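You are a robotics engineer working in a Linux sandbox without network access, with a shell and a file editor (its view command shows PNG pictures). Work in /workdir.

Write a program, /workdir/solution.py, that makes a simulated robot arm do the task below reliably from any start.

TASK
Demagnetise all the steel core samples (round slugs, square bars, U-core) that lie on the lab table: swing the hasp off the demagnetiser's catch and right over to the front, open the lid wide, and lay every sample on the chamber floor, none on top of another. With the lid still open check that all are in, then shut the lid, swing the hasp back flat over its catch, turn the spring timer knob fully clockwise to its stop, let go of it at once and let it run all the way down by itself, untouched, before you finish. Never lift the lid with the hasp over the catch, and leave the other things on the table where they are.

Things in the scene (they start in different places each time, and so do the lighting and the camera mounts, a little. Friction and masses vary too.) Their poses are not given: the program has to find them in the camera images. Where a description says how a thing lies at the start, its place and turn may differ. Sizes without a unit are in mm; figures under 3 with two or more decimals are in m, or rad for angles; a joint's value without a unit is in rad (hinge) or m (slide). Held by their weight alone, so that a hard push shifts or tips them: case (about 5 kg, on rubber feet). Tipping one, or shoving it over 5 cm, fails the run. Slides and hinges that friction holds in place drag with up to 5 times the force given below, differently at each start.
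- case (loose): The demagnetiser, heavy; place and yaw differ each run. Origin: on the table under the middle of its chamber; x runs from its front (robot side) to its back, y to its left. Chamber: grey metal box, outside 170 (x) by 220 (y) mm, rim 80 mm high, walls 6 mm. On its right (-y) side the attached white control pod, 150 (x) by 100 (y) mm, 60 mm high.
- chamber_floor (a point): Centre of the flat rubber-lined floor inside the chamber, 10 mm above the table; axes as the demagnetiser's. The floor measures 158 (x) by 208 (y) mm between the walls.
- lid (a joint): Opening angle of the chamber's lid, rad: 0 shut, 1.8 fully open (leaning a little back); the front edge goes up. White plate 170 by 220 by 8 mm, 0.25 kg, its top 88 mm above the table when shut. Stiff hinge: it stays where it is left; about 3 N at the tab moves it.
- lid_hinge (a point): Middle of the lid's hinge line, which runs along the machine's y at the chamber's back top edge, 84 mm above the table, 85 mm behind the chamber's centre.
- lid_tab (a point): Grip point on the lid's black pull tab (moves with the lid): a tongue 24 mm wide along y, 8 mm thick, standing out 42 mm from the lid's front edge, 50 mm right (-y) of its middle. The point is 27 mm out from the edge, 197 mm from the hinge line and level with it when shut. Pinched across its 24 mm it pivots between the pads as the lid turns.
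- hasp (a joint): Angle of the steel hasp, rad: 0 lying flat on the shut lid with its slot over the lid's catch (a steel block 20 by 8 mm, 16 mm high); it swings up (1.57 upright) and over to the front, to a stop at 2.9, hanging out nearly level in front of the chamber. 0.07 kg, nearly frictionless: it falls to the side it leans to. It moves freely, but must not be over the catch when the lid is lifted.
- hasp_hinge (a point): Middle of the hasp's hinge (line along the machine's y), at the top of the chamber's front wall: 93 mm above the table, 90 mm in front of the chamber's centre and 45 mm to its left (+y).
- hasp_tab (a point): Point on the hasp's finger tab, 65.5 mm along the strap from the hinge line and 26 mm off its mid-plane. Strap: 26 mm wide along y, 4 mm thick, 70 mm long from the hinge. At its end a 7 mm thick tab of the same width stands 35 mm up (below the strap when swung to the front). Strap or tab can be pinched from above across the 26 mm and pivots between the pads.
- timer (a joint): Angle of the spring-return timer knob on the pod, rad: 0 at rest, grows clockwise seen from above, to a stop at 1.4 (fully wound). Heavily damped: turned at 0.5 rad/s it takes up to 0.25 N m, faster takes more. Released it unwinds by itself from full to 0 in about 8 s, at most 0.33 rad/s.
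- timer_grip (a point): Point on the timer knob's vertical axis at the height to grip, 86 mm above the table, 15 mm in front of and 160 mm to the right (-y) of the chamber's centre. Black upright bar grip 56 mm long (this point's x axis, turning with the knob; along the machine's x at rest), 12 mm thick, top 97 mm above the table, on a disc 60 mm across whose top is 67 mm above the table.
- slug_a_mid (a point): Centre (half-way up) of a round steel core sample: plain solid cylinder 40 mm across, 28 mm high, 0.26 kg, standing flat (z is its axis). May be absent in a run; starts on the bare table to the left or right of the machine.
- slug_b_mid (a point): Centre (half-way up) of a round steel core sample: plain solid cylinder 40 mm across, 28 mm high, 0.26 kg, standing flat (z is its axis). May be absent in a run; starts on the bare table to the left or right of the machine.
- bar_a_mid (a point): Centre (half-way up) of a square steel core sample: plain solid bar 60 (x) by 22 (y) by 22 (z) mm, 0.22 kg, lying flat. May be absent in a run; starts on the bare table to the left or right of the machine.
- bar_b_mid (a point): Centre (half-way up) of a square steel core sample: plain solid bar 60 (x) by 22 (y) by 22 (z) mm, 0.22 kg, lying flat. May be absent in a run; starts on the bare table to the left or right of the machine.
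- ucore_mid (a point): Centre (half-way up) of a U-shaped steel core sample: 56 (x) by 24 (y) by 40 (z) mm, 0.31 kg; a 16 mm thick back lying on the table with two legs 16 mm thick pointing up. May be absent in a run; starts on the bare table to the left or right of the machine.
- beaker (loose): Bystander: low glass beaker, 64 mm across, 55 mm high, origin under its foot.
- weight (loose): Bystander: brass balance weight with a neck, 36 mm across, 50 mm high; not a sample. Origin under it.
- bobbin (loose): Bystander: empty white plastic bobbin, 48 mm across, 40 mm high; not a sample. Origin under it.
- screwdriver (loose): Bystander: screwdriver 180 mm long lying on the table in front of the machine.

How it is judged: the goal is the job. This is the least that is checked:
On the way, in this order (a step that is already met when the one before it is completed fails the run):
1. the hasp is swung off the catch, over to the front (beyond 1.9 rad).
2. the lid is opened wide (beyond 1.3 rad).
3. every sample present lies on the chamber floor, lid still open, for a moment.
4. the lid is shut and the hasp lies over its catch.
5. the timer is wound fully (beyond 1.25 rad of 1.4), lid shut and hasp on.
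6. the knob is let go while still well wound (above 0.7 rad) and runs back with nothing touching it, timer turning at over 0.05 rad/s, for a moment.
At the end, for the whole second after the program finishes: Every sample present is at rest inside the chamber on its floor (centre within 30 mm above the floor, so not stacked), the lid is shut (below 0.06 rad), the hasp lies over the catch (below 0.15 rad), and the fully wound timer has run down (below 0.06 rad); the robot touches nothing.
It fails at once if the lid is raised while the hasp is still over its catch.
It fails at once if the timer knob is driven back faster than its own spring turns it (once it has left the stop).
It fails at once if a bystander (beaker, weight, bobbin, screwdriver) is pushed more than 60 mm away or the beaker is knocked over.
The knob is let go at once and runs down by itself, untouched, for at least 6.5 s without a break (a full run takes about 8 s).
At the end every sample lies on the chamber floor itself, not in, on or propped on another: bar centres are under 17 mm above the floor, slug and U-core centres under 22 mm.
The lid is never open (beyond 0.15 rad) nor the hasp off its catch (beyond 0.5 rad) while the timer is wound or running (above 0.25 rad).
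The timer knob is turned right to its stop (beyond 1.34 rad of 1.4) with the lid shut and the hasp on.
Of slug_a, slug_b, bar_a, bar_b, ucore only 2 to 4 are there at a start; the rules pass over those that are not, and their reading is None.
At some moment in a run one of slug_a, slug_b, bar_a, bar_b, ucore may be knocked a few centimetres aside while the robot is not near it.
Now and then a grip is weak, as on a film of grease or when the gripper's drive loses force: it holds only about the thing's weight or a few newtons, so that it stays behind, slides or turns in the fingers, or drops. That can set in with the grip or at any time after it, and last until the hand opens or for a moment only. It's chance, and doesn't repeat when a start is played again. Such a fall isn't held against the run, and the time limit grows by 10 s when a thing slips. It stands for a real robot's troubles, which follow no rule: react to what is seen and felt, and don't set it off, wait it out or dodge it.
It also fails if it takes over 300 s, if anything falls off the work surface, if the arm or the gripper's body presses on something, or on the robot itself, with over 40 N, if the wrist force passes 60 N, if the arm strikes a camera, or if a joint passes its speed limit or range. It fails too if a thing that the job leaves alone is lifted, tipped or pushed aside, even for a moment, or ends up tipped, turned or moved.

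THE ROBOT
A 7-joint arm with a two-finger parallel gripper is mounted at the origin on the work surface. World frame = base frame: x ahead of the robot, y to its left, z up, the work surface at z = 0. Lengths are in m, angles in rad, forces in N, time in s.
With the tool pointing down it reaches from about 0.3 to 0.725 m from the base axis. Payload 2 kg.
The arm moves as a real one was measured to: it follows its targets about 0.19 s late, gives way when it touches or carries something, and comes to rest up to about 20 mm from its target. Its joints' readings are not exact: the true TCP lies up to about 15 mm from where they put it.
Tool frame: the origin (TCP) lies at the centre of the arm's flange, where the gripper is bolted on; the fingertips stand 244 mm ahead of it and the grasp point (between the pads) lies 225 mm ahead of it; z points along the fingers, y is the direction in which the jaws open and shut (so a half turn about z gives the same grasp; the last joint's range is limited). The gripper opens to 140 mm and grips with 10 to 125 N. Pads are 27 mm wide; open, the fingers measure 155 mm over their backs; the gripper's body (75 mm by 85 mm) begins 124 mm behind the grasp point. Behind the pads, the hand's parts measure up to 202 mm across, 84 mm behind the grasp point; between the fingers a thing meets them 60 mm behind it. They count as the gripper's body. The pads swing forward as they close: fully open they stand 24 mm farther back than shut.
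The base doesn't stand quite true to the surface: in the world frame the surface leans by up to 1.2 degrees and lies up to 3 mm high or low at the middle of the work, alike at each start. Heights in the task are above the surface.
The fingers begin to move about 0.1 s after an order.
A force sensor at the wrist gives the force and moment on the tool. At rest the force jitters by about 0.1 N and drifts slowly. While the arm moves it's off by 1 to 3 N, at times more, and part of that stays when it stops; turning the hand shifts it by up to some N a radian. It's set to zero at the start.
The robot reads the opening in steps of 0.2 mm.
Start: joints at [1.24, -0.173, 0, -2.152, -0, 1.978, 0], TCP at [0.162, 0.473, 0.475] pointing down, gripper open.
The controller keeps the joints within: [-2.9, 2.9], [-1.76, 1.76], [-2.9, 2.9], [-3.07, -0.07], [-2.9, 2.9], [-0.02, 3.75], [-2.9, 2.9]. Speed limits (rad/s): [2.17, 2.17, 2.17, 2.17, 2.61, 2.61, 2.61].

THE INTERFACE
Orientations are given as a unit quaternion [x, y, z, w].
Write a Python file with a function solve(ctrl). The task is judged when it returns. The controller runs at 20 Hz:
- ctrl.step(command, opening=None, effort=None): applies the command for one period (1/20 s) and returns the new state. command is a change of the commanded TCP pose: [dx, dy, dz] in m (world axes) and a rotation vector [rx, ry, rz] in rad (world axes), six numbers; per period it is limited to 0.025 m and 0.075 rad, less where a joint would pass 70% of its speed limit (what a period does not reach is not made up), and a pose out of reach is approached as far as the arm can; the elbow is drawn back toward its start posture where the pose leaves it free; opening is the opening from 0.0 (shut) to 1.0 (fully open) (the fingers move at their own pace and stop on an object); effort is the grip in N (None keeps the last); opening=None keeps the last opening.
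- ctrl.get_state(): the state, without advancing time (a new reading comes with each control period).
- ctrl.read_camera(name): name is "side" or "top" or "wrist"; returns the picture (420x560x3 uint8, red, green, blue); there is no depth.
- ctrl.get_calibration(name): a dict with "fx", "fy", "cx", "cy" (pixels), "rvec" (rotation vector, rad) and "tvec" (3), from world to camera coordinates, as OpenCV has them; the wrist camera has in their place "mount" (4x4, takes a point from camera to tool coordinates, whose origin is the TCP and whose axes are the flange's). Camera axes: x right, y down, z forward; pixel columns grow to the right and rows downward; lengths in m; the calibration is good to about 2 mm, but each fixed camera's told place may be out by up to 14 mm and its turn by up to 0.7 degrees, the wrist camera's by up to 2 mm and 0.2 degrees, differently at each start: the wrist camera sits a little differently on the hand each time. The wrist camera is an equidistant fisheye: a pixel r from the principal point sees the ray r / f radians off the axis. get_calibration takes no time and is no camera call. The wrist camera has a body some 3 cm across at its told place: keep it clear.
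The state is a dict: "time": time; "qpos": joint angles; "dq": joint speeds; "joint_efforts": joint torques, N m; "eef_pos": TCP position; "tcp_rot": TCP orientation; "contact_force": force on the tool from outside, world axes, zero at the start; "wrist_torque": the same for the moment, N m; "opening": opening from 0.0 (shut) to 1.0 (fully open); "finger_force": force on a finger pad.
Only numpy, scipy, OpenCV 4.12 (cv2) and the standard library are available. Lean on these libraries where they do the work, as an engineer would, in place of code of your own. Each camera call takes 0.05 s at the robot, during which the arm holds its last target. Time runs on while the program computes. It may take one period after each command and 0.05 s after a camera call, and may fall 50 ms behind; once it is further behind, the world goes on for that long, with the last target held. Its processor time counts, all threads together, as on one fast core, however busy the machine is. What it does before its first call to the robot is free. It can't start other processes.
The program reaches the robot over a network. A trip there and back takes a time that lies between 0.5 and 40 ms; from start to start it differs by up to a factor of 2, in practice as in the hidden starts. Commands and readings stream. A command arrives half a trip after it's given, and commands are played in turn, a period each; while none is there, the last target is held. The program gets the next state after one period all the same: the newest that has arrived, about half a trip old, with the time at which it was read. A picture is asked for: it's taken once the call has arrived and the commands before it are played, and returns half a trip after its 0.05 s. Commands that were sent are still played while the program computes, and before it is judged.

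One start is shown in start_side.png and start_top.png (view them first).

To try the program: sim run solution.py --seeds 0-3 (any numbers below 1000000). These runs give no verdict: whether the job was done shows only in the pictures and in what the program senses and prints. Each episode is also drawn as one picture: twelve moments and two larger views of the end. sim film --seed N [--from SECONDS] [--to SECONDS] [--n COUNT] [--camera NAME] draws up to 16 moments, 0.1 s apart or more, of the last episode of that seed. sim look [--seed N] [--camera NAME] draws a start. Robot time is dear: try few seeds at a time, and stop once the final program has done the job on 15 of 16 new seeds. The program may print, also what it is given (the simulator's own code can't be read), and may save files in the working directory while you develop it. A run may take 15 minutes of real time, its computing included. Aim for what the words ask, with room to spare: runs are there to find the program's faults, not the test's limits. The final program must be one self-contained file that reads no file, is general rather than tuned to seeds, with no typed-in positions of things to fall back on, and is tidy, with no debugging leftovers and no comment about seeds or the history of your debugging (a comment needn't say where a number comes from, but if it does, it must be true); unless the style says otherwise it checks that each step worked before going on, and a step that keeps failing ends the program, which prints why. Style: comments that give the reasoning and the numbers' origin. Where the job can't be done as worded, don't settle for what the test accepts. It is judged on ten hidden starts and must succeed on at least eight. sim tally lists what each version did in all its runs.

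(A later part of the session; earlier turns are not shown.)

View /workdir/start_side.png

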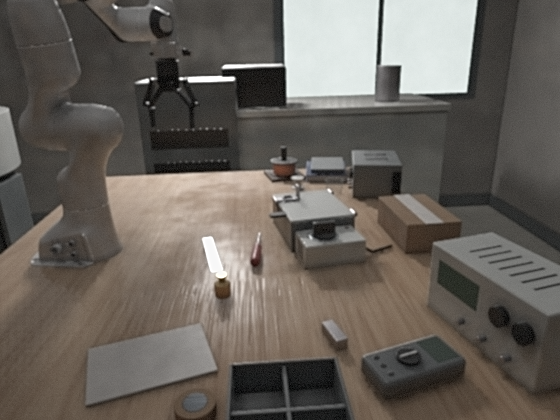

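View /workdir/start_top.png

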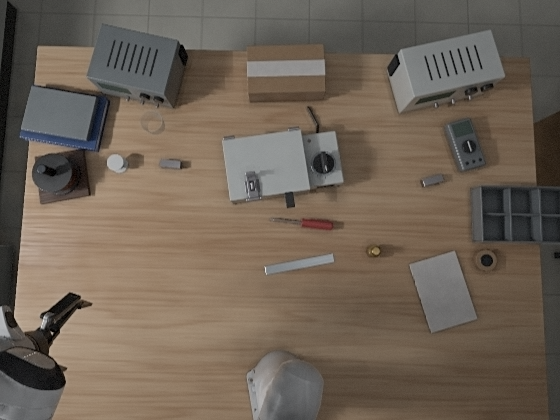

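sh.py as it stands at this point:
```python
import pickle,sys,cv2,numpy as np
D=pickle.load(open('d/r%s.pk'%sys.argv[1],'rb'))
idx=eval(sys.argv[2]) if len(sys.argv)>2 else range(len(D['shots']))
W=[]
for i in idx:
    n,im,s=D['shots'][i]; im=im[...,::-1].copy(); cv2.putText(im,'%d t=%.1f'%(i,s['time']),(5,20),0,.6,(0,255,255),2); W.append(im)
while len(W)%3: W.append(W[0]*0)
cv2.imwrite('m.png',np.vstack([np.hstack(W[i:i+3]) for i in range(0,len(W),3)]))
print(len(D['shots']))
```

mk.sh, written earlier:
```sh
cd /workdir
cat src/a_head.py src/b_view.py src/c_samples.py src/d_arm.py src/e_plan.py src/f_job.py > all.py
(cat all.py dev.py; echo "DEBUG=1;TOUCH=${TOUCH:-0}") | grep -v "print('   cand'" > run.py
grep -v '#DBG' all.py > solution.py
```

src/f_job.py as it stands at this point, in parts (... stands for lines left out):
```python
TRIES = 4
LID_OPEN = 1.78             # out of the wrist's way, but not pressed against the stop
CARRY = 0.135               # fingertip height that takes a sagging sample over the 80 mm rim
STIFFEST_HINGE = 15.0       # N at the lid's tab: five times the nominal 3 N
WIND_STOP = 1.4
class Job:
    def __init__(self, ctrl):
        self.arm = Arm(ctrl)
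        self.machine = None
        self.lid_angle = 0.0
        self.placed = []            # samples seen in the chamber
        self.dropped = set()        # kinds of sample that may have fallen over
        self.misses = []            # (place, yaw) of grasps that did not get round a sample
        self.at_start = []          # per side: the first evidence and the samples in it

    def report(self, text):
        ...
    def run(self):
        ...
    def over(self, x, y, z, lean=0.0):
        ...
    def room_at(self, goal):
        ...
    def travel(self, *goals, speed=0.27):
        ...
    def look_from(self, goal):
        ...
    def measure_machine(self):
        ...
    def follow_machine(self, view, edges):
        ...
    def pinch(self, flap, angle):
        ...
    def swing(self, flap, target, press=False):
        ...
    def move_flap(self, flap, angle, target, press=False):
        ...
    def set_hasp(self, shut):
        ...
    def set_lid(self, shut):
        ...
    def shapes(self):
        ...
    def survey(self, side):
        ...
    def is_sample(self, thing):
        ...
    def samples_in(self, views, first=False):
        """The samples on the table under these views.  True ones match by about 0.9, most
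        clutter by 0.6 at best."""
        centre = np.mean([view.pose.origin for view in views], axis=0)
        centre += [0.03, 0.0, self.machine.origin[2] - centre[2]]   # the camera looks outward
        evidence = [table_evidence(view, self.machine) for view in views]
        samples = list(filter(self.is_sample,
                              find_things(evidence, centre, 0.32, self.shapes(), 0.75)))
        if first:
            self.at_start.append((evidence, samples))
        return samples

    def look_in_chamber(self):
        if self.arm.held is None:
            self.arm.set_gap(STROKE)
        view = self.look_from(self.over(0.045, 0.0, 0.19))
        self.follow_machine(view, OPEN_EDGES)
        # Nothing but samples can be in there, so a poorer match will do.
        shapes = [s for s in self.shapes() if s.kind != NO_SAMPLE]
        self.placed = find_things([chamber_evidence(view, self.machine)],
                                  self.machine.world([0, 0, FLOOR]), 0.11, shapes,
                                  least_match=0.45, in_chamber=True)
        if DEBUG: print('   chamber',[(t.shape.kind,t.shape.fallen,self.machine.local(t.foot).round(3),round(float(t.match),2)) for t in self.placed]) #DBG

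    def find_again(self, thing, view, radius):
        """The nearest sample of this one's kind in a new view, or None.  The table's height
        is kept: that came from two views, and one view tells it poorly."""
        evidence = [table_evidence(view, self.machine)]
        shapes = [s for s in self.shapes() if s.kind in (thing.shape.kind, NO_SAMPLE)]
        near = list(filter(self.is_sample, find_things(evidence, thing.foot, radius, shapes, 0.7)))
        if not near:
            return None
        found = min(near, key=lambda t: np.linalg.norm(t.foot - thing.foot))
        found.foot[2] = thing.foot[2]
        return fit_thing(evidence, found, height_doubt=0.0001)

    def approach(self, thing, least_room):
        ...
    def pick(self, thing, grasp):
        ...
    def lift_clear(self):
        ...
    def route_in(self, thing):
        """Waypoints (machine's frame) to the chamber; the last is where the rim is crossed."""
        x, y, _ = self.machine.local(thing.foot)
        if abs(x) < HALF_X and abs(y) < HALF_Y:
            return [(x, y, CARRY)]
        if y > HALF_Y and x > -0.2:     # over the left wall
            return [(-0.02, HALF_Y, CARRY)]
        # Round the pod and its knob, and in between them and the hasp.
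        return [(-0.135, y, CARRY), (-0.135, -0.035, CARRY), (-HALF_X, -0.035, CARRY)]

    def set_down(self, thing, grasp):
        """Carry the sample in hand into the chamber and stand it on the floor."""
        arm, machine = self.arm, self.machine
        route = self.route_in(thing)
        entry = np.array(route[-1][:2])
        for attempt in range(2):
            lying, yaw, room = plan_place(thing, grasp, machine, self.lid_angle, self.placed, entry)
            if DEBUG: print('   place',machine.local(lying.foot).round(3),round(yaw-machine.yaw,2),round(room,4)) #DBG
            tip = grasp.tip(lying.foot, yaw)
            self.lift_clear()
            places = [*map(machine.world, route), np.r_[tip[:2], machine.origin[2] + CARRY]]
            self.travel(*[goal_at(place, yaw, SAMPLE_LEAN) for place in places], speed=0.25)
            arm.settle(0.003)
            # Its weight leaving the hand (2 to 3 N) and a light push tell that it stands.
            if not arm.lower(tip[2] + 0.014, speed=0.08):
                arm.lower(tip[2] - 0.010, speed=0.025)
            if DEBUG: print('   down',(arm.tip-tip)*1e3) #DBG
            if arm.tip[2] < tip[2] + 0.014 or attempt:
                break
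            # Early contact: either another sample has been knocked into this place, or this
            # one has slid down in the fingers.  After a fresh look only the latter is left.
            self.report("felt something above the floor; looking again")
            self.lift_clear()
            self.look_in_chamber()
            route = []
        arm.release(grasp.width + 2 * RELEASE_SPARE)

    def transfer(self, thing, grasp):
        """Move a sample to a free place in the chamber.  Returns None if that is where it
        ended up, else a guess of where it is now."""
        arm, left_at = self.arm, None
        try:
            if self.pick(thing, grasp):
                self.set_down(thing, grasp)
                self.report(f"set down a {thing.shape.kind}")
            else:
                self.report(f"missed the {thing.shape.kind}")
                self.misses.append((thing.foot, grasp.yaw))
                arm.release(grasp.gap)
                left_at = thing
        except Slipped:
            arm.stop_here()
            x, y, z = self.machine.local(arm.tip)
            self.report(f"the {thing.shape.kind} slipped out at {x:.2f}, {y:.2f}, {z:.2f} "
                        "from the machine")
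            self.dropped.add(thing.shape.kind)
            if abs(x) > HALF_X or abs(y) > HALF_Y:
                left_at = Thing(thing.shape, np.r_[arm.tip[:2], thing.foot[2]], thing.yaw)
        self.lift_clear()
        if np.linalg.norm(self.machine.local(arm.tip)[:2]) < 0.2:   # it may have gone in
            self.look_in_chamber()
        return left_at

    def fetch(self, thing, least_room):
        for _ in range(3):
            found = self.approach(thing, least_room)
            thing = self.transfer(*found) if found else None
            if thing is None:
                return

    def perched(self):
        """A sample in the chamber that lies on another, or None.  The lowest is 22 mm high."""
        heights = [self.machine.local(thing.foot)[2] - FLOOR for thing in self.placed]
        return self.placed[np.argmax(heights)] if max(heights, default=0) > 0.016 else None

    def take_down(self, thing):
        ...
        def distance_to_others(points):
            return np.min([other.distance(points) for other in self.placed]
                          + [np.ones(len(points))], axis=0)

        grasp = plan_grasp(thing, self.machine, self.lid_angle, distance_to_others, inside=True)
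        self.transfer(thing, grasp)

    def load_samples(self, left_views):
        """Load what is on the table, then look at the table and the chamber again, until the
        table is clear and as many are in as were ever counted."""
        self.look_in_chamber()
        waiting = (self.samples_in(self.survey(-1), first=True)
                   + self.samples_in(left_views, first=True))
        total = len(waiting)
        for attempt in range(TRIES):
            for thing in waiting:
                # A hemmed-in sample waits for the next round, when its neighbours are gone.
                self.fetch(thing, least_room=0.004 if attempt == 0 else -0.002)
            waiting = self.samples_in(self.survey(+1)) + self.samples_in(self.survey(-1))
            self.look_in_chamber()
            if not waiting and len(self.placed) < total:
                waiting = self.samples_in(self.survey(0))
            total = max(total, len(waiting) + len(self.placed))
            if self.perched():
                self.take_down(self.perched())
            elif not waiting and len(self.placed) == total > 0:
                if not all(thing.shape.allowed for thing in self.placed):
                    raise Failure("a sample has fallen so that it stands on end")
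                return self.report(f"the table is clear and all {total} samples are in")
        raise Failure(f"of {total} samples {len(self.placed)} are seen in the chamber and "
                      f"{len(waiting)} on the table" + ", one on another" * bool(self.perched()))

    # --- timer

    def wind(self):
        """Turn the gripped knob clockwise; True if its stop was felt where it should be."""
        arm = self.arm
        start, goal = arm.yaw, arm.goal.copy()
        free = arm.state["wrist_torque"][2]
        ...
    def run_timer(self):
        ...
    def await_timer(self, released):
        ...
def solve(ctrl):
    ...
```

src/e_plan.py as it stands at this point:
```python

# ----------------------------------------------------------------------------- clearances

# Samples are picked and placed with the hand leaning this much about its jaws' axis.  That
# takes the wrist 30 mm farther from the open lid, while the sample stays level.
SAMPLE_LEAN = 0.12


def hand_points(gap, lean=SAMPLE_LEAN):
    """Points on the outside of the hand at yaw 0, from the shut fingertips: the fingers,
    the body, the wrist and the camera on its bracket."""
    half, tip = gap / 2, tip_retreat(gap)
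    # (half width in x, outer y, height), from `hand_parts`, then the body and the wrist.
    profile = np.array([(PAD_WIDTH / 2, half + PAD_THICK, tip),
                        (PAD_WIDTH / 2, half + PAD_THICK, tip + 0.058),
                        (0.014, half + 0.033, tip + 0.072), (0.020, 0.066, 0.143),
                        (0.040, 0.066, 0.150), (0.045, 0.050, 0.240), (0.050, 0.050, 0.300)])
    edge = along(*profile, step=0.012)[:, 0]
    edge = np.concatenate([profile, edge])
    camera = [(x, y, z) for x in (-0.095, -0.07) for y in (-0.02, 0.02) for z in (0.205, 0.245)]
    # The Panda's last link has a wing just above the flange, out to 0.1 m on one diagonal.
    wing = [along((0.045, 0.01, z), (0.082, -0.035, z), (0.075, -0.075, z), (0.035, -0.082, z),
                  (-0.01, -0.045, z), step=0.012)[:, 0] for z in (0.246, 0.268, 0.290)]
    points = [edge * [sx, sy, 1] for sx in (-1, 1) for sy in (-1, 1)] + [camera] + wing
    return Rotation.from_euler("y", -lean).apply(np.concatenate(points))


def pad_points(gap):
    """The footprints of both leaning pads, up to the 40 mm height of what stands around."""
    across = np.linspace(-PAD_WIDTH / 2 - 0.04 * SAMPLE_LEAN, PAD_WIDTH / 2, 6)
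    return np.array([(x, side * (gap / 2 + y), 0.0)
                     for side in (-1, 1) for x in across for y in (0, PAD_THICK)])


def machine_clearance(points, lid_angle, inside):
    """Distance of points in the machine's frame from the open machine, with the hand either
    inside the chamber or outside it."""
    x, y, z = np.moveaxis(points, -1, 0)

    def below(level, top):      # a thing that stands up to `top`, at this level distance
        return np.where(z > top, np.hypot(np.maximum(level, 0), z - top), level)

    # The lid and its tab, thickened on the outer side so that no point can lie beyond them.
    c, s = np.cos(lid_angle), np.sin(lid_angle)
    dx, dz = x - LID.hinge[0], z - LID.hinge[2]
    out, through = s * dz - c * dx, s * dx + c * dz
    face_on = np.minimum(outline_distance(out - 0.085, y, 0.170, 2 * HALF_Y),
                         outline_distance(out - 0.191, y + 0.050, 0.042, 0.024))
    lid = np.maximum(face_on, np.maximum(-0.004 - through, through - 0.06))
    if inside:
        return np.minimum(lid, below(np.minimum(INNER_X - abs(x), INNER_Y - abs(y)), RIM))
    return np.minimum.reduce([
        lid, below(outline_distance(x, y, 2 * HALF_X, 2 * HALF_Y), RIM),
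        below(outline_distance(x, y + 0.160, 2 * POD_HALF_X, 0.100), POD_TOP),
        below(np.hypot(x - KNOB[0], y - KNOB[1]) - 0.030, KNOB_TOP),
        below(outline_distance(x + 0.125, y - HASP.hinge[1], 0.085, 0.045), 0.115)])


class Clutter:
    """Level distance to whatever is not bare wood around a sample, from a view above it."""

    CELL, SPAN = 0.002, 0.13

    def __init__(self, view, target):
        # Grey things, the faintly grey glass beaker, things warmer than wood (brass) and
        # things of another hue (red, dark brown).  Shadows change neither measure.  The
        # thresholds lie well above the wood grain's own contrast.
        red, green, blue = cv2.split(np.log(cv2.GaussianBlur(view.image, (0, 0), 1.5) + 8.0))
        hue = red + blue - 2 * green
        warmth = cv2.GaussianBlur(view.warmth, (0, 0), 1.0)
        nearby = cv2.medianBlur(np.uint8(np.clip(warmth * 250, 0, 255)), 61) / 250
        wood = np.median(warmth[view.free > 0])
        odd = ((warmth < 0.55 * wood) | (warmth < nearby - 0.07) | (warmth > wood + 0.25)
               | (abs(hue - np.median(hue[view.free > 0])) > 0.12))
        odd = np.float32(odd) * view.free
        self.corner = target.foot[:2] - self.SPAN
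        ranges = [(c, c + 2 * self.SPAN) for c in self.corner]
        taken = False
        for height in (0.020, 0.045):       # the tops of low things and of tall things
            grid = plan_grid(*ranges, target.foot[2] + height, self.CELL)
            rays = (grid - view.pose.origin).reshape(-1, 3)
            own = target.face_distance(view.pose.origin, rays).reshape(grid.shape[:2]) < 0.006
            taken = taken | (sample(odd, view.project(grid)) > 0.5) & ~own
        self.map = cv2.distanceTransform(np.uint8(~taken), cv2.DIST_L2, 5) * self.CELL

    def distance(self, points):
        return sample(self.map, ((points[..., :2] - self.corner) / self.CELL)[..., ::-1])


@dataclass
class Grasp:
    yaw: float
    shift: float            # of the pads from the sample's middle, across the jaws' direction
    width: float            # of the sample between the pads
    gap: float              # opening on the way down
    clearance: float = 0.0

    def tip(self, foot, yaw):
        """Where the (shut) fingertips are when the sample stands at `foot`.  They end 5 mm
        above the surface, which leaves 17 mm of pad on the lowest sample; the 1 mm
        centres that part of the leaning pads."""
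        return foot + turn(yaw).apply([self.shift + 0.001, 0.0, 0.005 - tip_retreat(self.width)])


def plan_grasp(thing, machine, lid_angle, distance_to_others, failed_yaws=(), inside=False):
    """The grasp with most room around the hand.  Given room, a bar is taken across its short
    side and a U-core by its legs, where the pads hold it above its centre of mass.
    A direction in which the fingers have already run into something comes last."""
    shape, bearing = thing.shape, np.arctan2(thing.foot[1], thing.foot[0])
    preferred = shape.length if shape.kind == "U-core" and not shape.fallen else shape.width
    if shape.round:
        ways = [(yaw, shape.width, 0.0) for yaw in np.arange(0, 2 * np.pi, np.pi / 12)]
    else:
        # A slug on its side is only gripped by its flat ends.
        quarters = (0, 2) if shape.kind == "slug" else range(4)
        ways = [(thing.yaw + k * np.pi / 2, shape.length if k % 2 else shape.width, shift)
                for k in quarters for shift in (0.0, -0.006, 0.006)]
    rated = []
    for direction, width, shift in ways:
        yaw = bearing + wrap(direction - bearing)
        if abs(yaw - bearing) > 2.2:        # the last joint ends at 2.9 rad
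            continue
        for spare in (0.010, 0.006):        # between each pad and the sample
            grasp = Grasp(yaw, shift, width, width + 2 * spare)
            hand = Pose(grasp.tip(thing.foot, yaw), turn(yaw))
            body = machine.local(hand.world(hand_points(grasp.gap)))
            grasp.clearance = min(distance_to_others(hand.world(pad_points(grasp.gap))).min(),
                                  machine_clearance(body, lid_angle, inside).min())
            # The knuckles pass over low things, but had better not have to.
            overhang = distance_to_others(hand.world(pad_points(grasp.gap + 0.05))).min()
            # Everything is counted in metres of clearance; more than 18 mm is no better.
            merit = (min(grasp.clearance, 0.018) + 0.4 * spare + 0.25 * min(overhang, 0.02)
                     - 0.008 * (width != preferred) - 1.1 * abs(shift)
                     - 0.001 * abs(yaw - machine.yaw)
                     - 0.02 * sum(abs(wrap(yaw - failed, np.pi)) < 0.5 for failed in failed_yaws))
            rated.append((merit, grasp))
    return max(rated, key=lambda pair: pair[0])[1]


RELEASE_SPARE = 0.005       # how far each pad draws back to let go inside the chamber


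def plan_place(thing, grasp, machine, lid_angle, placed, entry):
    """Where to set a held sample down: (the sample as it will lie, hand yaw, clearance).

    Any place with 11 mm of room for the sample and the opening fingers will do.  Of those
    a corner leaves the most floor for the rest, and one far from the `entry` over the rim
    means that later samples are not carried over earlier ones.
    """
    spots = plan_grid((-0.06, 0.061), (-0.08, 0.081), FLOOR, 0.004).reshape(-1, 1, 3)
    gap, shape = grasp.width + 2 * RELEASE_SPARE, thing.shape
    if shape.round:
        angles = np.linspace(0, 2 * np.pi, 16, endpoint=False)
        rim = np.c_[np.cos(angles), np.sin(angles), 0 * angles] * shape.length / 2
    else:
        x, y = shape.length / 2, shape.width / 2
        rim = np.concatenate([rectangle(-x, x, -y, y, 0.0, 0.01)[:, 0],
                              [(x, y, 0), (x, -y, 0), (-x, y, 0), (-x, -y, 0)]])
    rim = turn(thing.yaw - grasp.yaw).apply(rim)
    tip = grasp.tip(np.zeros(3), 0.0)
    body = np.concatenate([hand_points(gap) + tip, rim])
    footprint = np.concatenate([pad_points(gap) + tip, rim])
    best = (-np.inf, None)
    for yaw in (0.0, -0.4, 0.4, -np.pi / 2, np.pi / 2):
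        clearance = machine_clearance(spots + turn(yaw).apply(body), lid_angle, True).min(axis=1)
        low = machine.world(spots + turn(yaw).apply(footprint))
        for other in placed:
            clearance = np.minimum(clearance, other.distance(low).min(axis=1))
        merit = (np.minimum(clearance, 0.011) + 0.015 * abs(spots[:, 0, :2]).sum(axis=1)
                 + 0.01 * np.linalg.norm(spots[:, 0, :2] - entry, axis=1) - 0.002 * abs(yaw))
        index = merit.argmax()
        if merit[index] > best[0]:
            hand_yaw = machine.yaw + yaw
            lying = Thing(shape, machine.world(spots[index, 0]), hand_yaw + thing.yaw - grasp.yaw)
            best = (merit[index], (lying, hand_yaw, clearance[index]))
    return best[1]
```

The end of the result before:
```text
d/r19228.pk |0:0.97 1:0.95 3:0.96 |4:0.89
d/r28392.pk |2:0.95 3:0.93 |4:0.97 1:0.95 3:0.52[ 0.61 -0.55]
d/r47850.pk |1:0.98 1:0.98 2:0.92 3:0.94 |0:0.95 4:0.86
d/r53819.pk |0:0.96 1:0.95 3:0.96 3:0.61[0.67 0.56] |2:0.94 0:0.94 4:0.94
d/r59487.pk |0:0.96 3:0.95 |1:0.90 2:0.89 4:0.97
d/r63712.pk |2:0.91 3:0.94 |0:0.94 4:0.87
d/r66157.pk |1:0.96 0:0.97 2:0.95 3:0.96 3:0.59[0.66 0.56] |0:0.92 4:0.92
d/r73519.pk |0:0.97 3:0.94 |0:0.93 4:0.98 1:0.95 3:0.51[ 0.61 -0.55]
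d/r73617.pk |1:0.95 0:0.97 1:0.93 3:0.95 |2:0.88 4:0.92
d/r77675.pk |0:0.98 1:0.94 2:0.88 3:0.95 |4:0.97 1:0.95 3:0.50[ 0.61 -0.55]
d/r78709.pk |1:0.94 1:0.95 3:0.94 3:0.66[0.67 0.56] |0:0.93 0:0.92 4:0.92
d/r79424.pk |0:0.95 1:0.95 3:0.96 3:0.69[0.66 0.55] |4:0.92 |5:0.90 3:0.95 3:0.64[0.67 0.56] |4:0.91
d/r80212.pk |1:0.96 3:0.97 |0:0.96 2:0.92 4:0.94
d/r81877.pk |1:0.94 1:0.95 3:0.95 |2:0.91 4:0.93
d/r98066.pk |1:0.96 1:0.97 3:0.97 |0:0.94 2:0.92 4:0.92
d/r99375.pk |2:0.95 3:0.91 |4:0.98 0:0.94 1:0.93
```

```bash
cd /workdir; sed -i 's/self.shapes(), 0.75)/self.shapes(), 0.7)/; s/True ones match by about 0.9, most$/True ones match by about 0.9./; /^        clutter by 0.6 at best."""$/d' src/f_job.py; sed -i 's/True ones match by about 0.9\.$/True ones match by about 0.9."""/' src/f_job.py; bash mk.sh; (cat run.py; cat <<'E'
_pp=plan_place;_n=[0]
def plan_place(thing,grasp,machine,la,placed,entry):
    _n[0]+=1;l,y,r=_pp(thing,grasp,machine,la,placed,entry)
    if _n[0] in (2,4,5):
        o=[p for p in placed if p.shape.kind=='slug'][0];l.foot[:2]=o.foot[:2]+[-.008,0];print('  FORCED onto slug')
    return l,y,r
E
) > runi.py; sim run runi.py --seeds 4 > o.txt; grep -v "^       *[-0-9]\.[0-9]* [-0-9]\.\|   knob [-0]" o.txt | sed 's/np.float64//g;s/array//g'; python3 sh.py 98066 'range(15,27)'
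```

View /workdir/m.png

```text
seed 4: ran (55.18 s, 2.28 s of it while the program computed)
  peaks (forces smoothed over 0.04 s; joint_speed as a share of its limit): {'wrist_N': 11.41, 'joint_speed': 0.54}
  printed:
      7.8 s  machine at [0.585 0.131 0.006], yaw -0.17
       hasp 0.07305853575178721 0.6509344600936742 ((2.625), (0.68919431816027))
     18.4 s  hasp is off, at the front
       lid True 1.71
     30.1 s  lid is at 1.71 rad
       chamber []
       table slug False [ 0.484 -0.441  0.003] -2.64 0.92
       table no sample False [ 0.324 -0.593  0.005] -5.32 0.97
       table U-core False [ 0.454 -0.274 -0.001] 2.28 0.91
       table bar False [0.62  0.295 0.01 ] 2.64 0.96
       table bar False [0.576 0.373 0.01 ] 2.52 0.97
       table no sample False [0.595 0.459 0.012] -0.01 0.96
       table slug False [ 0.484 -0.44   0.007] -0.34 0.99
        grasp [-0.2618  0.      0.04    0.06    0.072 ]
       table slug False [ 0.484 -0.439  0.009] -0.56 0.98
       place [0.048 0.036 0.01 ] 0.0 0.0112
     46.1 s  the slug slipped out at -0.00, -0.58, 0.03 from the machine
       table slug False [ 0.493 -0.426  0.007] 0.01 0.99
        grasp [-0.2618  0.      0.04    0.06    0.0831]
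       table slug False [ 0.492 -0.424  0.009] -0.01 0.98
    Traceback (most recent call last):
      File "/workdir/runi.py", line 1545, in solve
        try: _solve(r)
             ~~~~~~^^^
      File "/workdir/runi.py", line 1525, in solve
        job.run()
        ~~~~~~~^^
      File "/workdir/runi.py", line 1077, in run
        self.load_samples(left_views)
        ~~~~~~~~~~~~~~~~~^^^^^^^^^^^^
      File "/workdir/runi.py", line 1441, in load_samples
        self.fetch(thing, least_room=0.004 if attempt == 0 else -0.002)
        ~~~~~~~~~~^^^^^^^^^^^^^^^^^^^^^^^^^^^^^^^^^^^^^^^^^^^^^^^^^^^^^
      File "/workdir/runi.py", line 1410, in fetch
        thing = self.transfer(*found) if found else None
                ~~~~~~~~~~~~~^^^^^^^^
      File "/workdir/runi.py", line 1387, in transfer
        self.set_down(thing, grasp)
        ~~~~~~~~~~~~~^^^^^^^^^^^^^^
      File "/workdir/runi.py", line 1360, in set_down
        lying, yaw, room = plan_place(thing, grasp, machine, self.lid_angle, self.placed, entry)
                           ~~~~~~~~~~^^^^^^^^^^^^^^^^^^^^^^^^^^^^^^^^^^^^^^^^^^^^^^^^^^^^^^^^^^^
      File "/workdir/runi.py", line 1554, in plan_place
        o=[p for p in placed if p.shape.kind=='slug'][0];l.foot[:2]=o.foot[:2]+[-.008,0];print('  FORCED onto slug')
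          ~~~~~~~~~~~~~~~~~~~~~~~~~~~~~~~~~~~~~~~~~~~^^^
    IndexError: list index out of range
    
    REC 98066
seed 4 drawn, picture: /workdir/pics/film_30_4.png
1 run
Traceback (most recent call last):
  File "/workdir/sh.py", line 6, in <module>
    n,im,s=D['shots'][i]; im=im[...,::-1].copy(); cv2.putText(im,'%d t=%.1f'%(i,s['time']),(5,20),0,.6,(0,255,255),2); W.append(im)
           ~~~~~~~~~~^^^
IndexError: list index out of range
```

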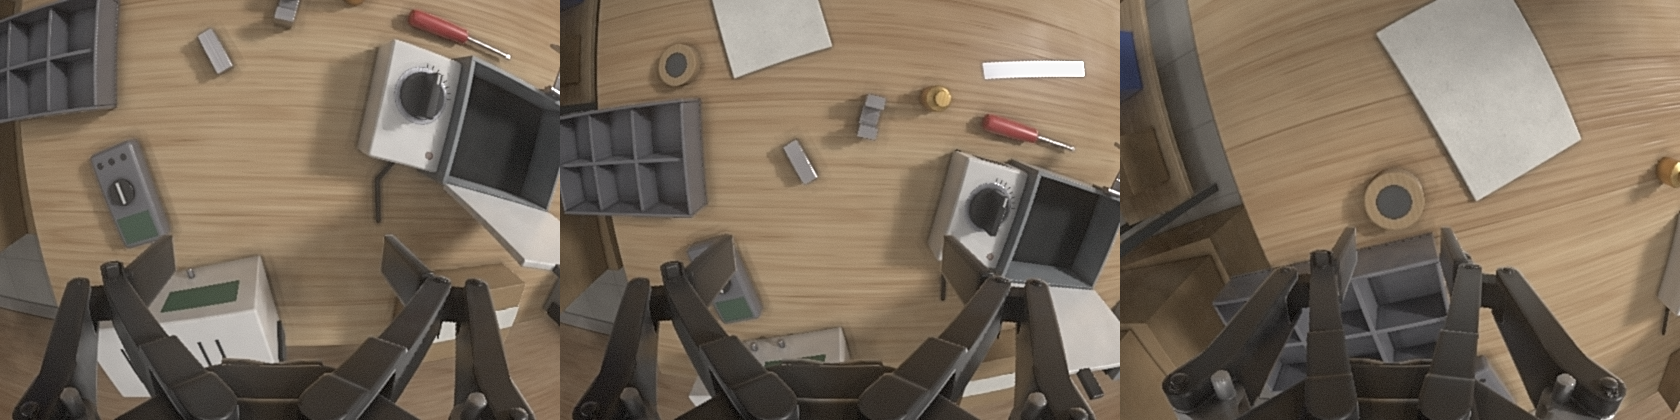

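```bash
cd /workdir; wc -l src/*; (cat run.py; cat <<'E'
_pp=plan_place;_n={}
def plan_place(thing,grasp,machine,la,placed,entry):
    l,y,r=_pp(thing,grasp,machine,la,placed,entry);k=thing.shape.kind;_n[k]=_n.get(k,0)+1
    o=[p for p in placed if p.shape.kind=='slug']
    if o and (k,_n[k]) in (('U-core',1),('bar',1),('bar',2)):
        l.foot[:2]=o[0].foot[:2]+[-.010,0];print('  FORCED onto slug')
    return l,y,r
E
) > runi.py; sim run runi.py --seeds 4 > o.txt; grep -v "^       *[-0-9]\.[0-9]* [-0-9]\.\|   knob [-0]" o.txt | sed 's/np.float64//g;s/array//g'; python3 sh.py 98066 'range(15,27)'
```

View /workdir/m.png

```text
   95 src/a_head.py
  285 src/b_view.py
  236 src/c_samples.py
  255 src/d_arm.py
  177 src/e_plan.py
  480 src/f_job.py
    5 src/x_test.py
 1533 total
seed 4: ran (186.92 s, 12.15 s of it while the program computed)
  peaks (forces smoothed over 0.04 s; joint_speed as a share of its limit): {'wrist_N': 11.34, 'joint_speed': 0.54}
  printed:
      7.8 s  machine at [0.585 0.131 0.006], yaw -0.17
       hasp 0.07235993690861081 0.6478889243116657 ((2.625), (0.7024661314140246))
     18.3 s  hasp is off, at the front
       lid True 1.71
     29.6 s  lid is at 1.71 rad
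       chamber []
       table slug False [ 0.484 -0.441  0.003] -1.85 0.92
       table no sample False [ 0.324 -0.593  0.005] -0.65 0.97
       table U-core False [ 0.454 -0.274 -0.001] 2.28 0.91
       table bar False [0.62  0.295 0.01 ] 2.64 0.96
       table bar False [0.576 0.373 0.01 ] 2.52 0.97
       table no sample False [0.595 0.459 0.012] -0.02 0.96
       table slug False [ 0.485 -0.44   0.007] 0.53 0.99
        grasp [-0.2618  0.      0.04    0.06    0.072 ]
       table slug False [ 0.484 -0.439  0.009] 0.05 0.98
       place [0.048 0.036 0.01 ] 0.0 0.0113
       down [-0.4466  0.6376  1.5681]
     54.3 s  set down a slug
       chamber [('slug', False, ([0.048, 0.032, 0.014]), 0.97)]
       table U-core False [ 0.455 -0.274  0.003] 2.3 0.98
        grasp [0.7331 0.     0.056  0.076  0.033 ]
       table U-core False [ 0.455 -0.274  0.003] 2.3 0.93
       touched in pick 1.4033206903676607
      FORCED onto slug
       place [0.038 0.03  0.008] 0.0 0.0117
       down [-0.0944  0.6653 31.1921]
     73.4 s  felt something above the floor; looking again
       chamber []
       place [0.048 0.028 0.01 ] 0.0 0.011
       down [-0.0299 -0.5639 29.5312]
     80.3 s  set down a U-core
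       chamber []
       table bar False [0.62  0.294 0.009] 2.65 0.98
       table bar False [0.576 0.371 0.012] 2.51 0.97
        grasp [-0.4938  0.      0.022   0.034   0.0082]
       table bar False [0.619 0.297 0.012] 2.66 0.99
       place [ 0.036 -0.044  0.01 ] 0.0 0.0122
       down [-0.2107  0.3272  1.3997]
     96.0 s  set down a bar
       chamber [('bar', False, ([ 0.034, -0.048,  0.013]), 0.94)]
       table bar False [0.576 0.372 0.011] 2.52 0.98
       table no sample False [0.595 0.457 0.012] 2.16 0.99
        grasp [-0.6207  0.      0.022   0.042   0.0242]
       table bar False [0.575 0.376 0.012] 2.53 0.98
       place [-0.036 -0.02   0.01 ] 0.0 0.0113
       down [-0.077  -0.0983  1.5065]
    112.6 s  set down a bar
       chamber [('bar', False, ([-0.037, -0.024,  0.014]), 0.95), ('bar', False, ([ 0.034, -0.047,  0.012]), 0.94)]
       table no sample False [0.596 0.458 0.012] -5.26 0.96
       table no sample False [ 0.324 -0.593  0.005] -3.69 0.97
       chamber [('bar', False, ([-0.037, -0.024,  0.014]), 0.94), ('bar', False, ([ 0.034, -0.048,  0.013]), 0.94)]
       table no sample False [0.597 0.458 0.012] 4.38 0.96
       table no sample False [ 0.324 -0.593  0.005] 3.77 0.97
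       chamber [('bar', False, ([-0.037, -0.024,  0.014]), 0.94), ('bar', False, ([ 0.034, -0.048,  0.012]), 0.95), ('bar', False, ([0.051, 0.02 , 0.009]), 0.45)]
       table no sample False [0.597 0.458 0.012] -4.38 0.96
       table no sample False [ 0.324 -0.593  0.005] -3.72 0.97
       chamber [('bar', False, ([-0.037, -0.024,  0.014]), 0.95), ('bar', False, ([ 0.034, -0.048,  0.012]), 0.95)]
       table no sample False [0.597 0.458 0.012] 1.21 0.96
       table no sample False [ 0.324 -0.593  0.005] 0.73 0.97
       chamber [('bar', False, ([-0.037, -0.024,  0.014]), 0.95), ('bar', False, ([ 0.034, -0.048,  0.013]), 0.95)]
    184.7 s  stopped: of 4 samples 2 are seen in the chamber and 0 on the table
    REC 98066
seed 4 drawn, picture: /workdir/pics/film_31_4.png
1 run
51
```

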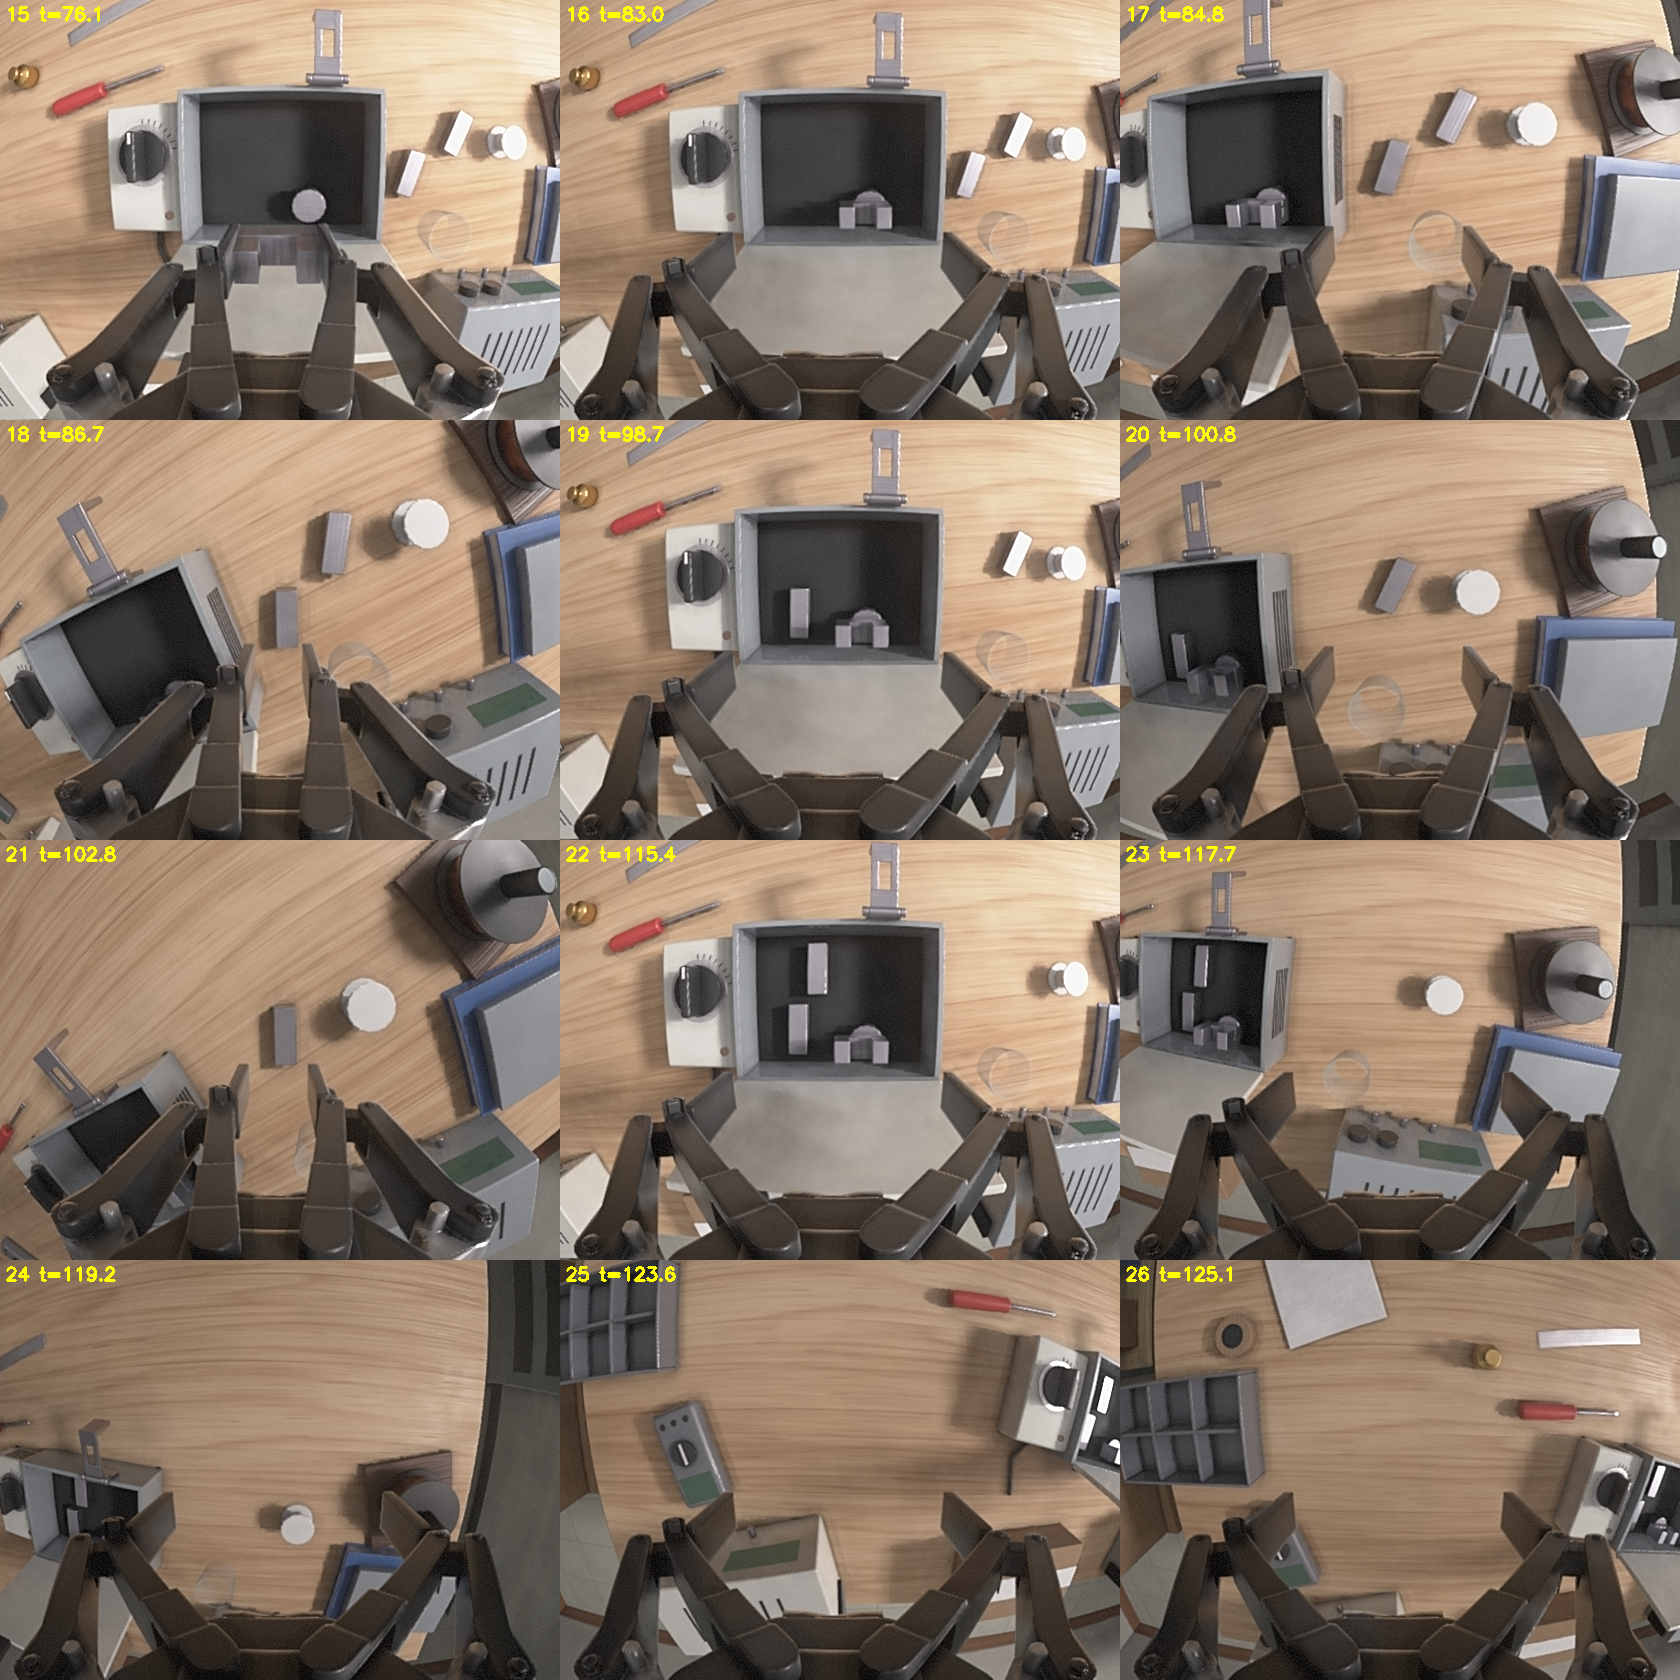

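```bash
cd /workdir; python3 - <<'E'
def sub(s,a,b):
    assert a in s,a
    return s.replace(a,b)
s=open('src/c_samples.py').read()
s+='''
def find_heap(evidence, machine, things):
    """Steel in the chamber that is not a sample lying properly on the floor, as a disc that
    covers it, or None.  A sample on another is at least 22 mm too high."""
    cell = 0.002
    grid = machine.world(plan_grid((-INNER_X, INNER_X), (-INNER_Y, INNER_Y), FLOOR + 0.03, cell))
    odd = sample(evidence.steel * evidence.valid, evidence.view.project(grid)) > 0.5
    for thing in things:
        if thing.match > 0.6 and is_down(thing, machine):
            odd &= thing.distance(grid) > 0.008
    _, labels, stats, _ = cv2.connectedComponentsWithStats(
        cv2.morphologyEx(np.uint8(odd), cv2.MORPH_OPEN, np.ones((3, 3), np.uint8)))
    areas = stats[1:, cv2.CC_STAT_AREA] * cell ** 2
    if areas.max(initial=0) < 0.0003:       # a quarter of a slug's face
        return None
    foot = grid[labels == 1 + areas.argmax()].mean(axis=0) - 0.03 * UP
    return Thing(block("heap", 0.06, 0.06, 0.05, round=True), foot, 0.0)


def is_down(thing, machine):
    return thing.shape.allowed and machine.local(thing.foot)[2] < FLOOR + 0.016

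'''
open('src/c_samples.py','w').write(s)
s=open('src/f_job.py').read()
s=sub(s,"        self.placed = []            # samples seen in the chamber\n","        self.placed = []            # samples seen lying on the chamber floor\n        self.heap = None            # other steel seen in the chamber\n")
a=s.index("    def look_in_chamber"); b=s.index("    def find_again")
s=s[:a]+'''    def look_in_chamber(self):
        holding = self.arm.held is not None
        if not holding:
            self.arm.set_gap(STROKE)
        # Leaning lets the camera see the back of the floor past a sample in the hand.
        view = self.look_from(self.over(0.045, 0.0, 0.19, lean=0.22 * holding))
        self.follow_machine(view, OPEN_EDGES)
        evidence = chamber_evidence(view, self.machine)
        # Nothing but samples can be in there, so a poorer match will do.
        shapes = [s for s in self.shapes() if s.kind != NO_SAMPLE]
        things = find_things([evidence], self.machine.world([0, 0, FLOOR]), 0.11, shapes,
                             least_match=0.5, in_chamber=True)
        self.placed = [thing for thing in things if is_down(thing, self.machine)]
        self.heap = find_heap(evidence, self.machine, things)
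        if DEBUG: print('   chamber',[(t.shape.kind,t.shape.fallen,self.machine.local(t.foot).round(3),round(float(t.match),2)) for t in things],self.heap and ('HEAP',self.machine.local(self.heap.foot))) #DBG

'''+s[b:]
s=sub(s,"            lying, yaw, room = plan_place(thing, grasp, machine, self.lid_angle, self.placed, entry)\n","            taken = self.placed + ([self.heap] if self.heap else [])\n            lying, yaw, room = plan_place(thing, grasp, machine, self.lid_angle, taken, entry)\n")
s=sub(s,'''        if abs(x) < HALF_X and abs(y) < HALF_Y:
            return [(x, y, CARRY)]
''','')
a=s.index("    def perched"); b=s.index("    def load_samples")
s=s[:a]+'''    def break_up_heap(self):
        """Press the shut fingertips lightly on the heap and draw them toward the freest floor.
        The rubber pads grip better than steel on steel, so the top sample comes along and
        drops off; one that stands on end topples."""
        self.report("a sample does not lie flat on the floor; drawing it aside")
        arm, machine = self.arm, self.machine
        spots = machine.world(plan_grid((-0.04, 0.041), (-0.06, 0.061), FLOOR, 0.01).reshape(-1, 3))
        room = np.min([thing.distance(spots) for thing in self.placed + [self.heap]], axis=0)
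        target = spots[np.argmax(np.minimum(room, 0.04) - 0.1 * self.heap.distance(spots))]
        start = np.clip(machine.local(self.heap.foot)[:2], [-0.055, -0.08], [0.055, 0.08])
        arm.release(0.0)
        self.travel(self.over(*start, CARRY, SAMPLE_LEAN))
        arm.settle(0.003)
        if arm.lower(target[2] + 0.012):
            goal, free_height = arm.goal.copy(), np.diag([1.0, 1.0, 0.0])
            while np.linalg.norm(target[:2] - goal[:2]) > 0.001 and np.linalg.norm(arm.force) < 15:
                goal[:2] += limited(target[:2] - goal[:2], 0.04 * DT)
                arm.step(goal, free_height)
            arm.wait(0.4)
            arm.stop_here()
        self.lift_clear()
        self.look_in_chamber()

'''+s[b:]
a=s.index("            self.look_in_chamber()\n            if not waiting and len"); b=s.index("    # --- timer")
s=s[:a]+'''            self.look_in_chamber()
            total = max(total, len(waiting) + len(self.placed))
            for _ in range(2):
                if self.heap and len(waiting) + len(self.placed) < total:
                    self.break_up_heap()
            if not waiting and len(self.placed) >= total > 0:
                return self.report(f"the table is clear and all {total} samples are in")
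            if not waiting:
                waiting = self.samples_in(self.survey(0))
        raise Failure(f"of {total} samples, {len(self.placed)} are seen on the chamber floor "
                      f"and {len(waiting)} on the table")

'''+s[b:]
open('src/f_job.py','w').write(s)
s=open('src/e_plan.py').read()
s=sub(s,"failed_yaws=(), inside=False):","failed_yaws):")
s=sub(s,"machine_clearance(body, lid_angle, inside).min())","machine_clearance(body, lid_angle, inside=False).min())")
open('src/e_plan.py','w').write(s)
E
bash mk.sh; cat > t12.py <<'E'
exec(open('chv.py').read())
for fn,i,v,m in chamber_views(False):
    e=chamber_evidence(v,m)
    T=find_things([e],m.world([0,0,FLOOR]),.11,[s for s in SHAPES if s.kind!=NO_SAMPLE and (not s.fallen or fn[3:8] in '79424 80212 81877')],.5,True);h=find_heap(e,m,T)
    if h or min([t.match for t in T],default=1)<.7: print(fn,i,[(SHAPES.index(t.shape),round(float(t.match),2),round(m.local(t.foot)[2]*1e3-10)) for t in T],h and m.local(h.foot))
E
python3 t12.py;  (cat run.py; cat <<'E'
_pp=plan_place;_n={}
def plan_place(thing,grasp,machine,la,placed,entry):
    l,y,r=_pp(thing,grasp,machine,la,placed,entry);k=thing.shape.kind;_n[k]=_n.get(k,0)+1
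    o=[p for p in placed if p.shape.kind=='slug']
    if o and (k,_n[k]) in (('U-core',1),('bar',1),('bar',2)):
        l.foot[:2]=o[0].foot[:2]+[-.010,0];print('  FORCED onto slug')
    return l,y,r
E
) > runi.py; sim run runi.py --seeds 4 > o.txt; grep -v "^       *[-0-9]\.[0-9]* [-0-9]\.\|   knob [-0]\|table\b.*False\|grasp" o.txt | sed 's/np.float64//g;s/array//g'
```

```text
d/r47850.pk 21 [(1, 0.97, 2), (0, 0.96, 5), (1, 0.89, 2), (2, 0.82, 4)] [-0.016  0.009  0.01 ]
d/r47850.pk 26 [(1, 0.97, 3), (0, 0.97, 5), (1, 0.9, 2), (2, 0.8, 4)] [-0.016  0.008  0.01 ]
d/r63712.pk 17 [(0, 0.94, 5), (2, 0.8, 6)] [-0.037 -0.084  0.01 ]
d/r73617.pk 17 [(1, 0.87, 4), (2, 0.69, 5)] None
d/r73617.pk 20 [(0, 0.96, 4), (1, 0.86, 4), (2, 0.69, 6)] None
d/r81877.pk 18 [(1, 0.96, 2)] [-0.055  0.006  0.01 ]
d/r98066.pk 16 [] [0.05  0.028 0.01 ]
d/r98066.pk 19 [(1, 0.94, 3)] [0.05  0.028 0.01 ]
d/r98066.pk 22 [(1, 0.95, 4), (1, 0.93, 2)] [0.051 0.028 0.01 ]
d/r98066.pk 27 [(1, 0.94, 4), (1, 0.94, 3)] [0.05  0.019 0.01 ]
d/r98066.pk 34 [(1, 0.94, 4), (1, 0.95, 2)] [0.052 0.027 0.01 ]
d/r98066.pk 41 [(1, 0.95, 4), (1, 0.95, 2)] [0.052 0.027 0.01 ]
d/r98066.pk 48 [(1, 0.95, 4), (1, 0.95, 3)] [0.052 0.027 0.01 ]
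seed 4: ran (194.57 s, 12.12 s of it while the program computed)
  peaks (forces smoothed over 0.04 s; joint_speed as a share of its limit): {'wrist_N': 12.44, 'joint_speed': 0.54}
  printed:
      7.8 s  machine at [0.585 0.131 0.006], yaw -0.17
       hasp 0.07283629722965573 0.6490005937594812 ((2.625), (0.7005835968313865))
     18.4 s  hasp is off, at the front
       lid True 1.71
     30.2 s  lid is at 1.71 rad
       chamber [] None
       place [0.048 0.036 0.01 ] 0.0 0.0113
       down [-0.6623  0.5012  1.1914]
     54.9 s  set down a slug
       chamber [('slug', False, ([0.048, 0.032, 0.014]), 0.97)] None
       touched in pick 1.354913007508664
      FORCED onto slug
       place [0.038 0.03  0.008] 0.0 0.0117
       down [ 1.5434  0.467  28.9813]
     74.2 s  felt something above the floor; looking again
       SHIFT [0.0011 0.0026 0.    ]
       chamber [('slug', False, ([0.047, 0.032, 0.012]), 0.96)] None
       place [-0.044  0.028  0.01 ] 0.0 0.0117
       down [2.602  0.7281 1.8937]
     82.6 s  set down a U-core
       SHIFT [-0.0015 -0.0022  0.    ]
       chamber [('slug', False, ([0.048, 0.032, 0.014]), 0.97), ('U-core', False, ([-0.039,  0.024,  0.017]), 0.74)] None
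      FORCED onto slug
       place [0.038 0.03  0.01 ] 0.0 0.0122
       down [ 2.2837 -0.1696 30.291 ]
     96.9 s  felt something above the floor; looking again
       SHIFT [0.0013 0.0023 0.    ]
       chamber [('U-core', False, ([-0.04 ,  0.024,  0.017]), 0.75), ('slug', False, ([0.048, 0.032, 0.012]), 0.96)] None
      FORCED onto slug
       place [0.039 0.033 0.01 ] 0.0 0.0122
       down [-0.0319 -0.9372 30.1857]
    104.3 s  set down a bar
       SHIFT [-0.001  -0.0024  0.    ]
       chamber [('U-core', False, ([0.039, 0.031, 0.01 ]), 0.73), ('U-core', False, ([-0.039,  0.024,  0.017]), 0.74)] None
       place [ 0.036 -0.044  0.01 ] 0.0 0.0122
       down [-0.1888  0.4719  0.3901]
    120.5 s  set down a bar
       chamber [('bar', False, ([ 0.034, -0.047,  0.015]), 0.95), ('U-core', False, ([0.039, 0.031, 0.01 ]), 0.76), ('U-core', False, ([-0.039,  0.024,  0.017]), 0.74)] None
       chamber [('bar', False, ([ 0.033, -0.047,  0.015]), 0.95), ('U-core', False, ([0.038, 0.031, 0.011]), 0.74), ('U-core', False, ([-0.039,  0.024,  0.016]), 0.76)] None
       chamber [('bar', False, ([ 0.033, -0.047,  0.015]), 0.95), ('U-core', False, ([-0.039,  0.024,  0.017]), 0.78), ('U-core', False, ([0.038, 0.031, 0.01 ]), 0.74)] None
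       chamber [('bar', False, ([ 0.033, -0.047,  0.015]), 0.95), ('U-core', False, ([-0.039,  0.024,  0.016]), 0.77), ('U-core', False, ([0.038, 0.031, 0.01 ]), 0.74)] None
       chamber [('bar', False, ([ 0.033, -0.047,  0.015]), 0.95), ('U-core', False, ([-0.039,  0.024,  0.016]), 0.77), ('U-core', False, ([0.038, 0.031, 0.01 ]), 0.74)] None
    192.3 s  stopped: of 4 samples, 3 are seen on the chamber floor and 0 on the table
    REC 98066
seed 4 drawn, picture: /workdir/pics/film_32_4.png
1 run
```

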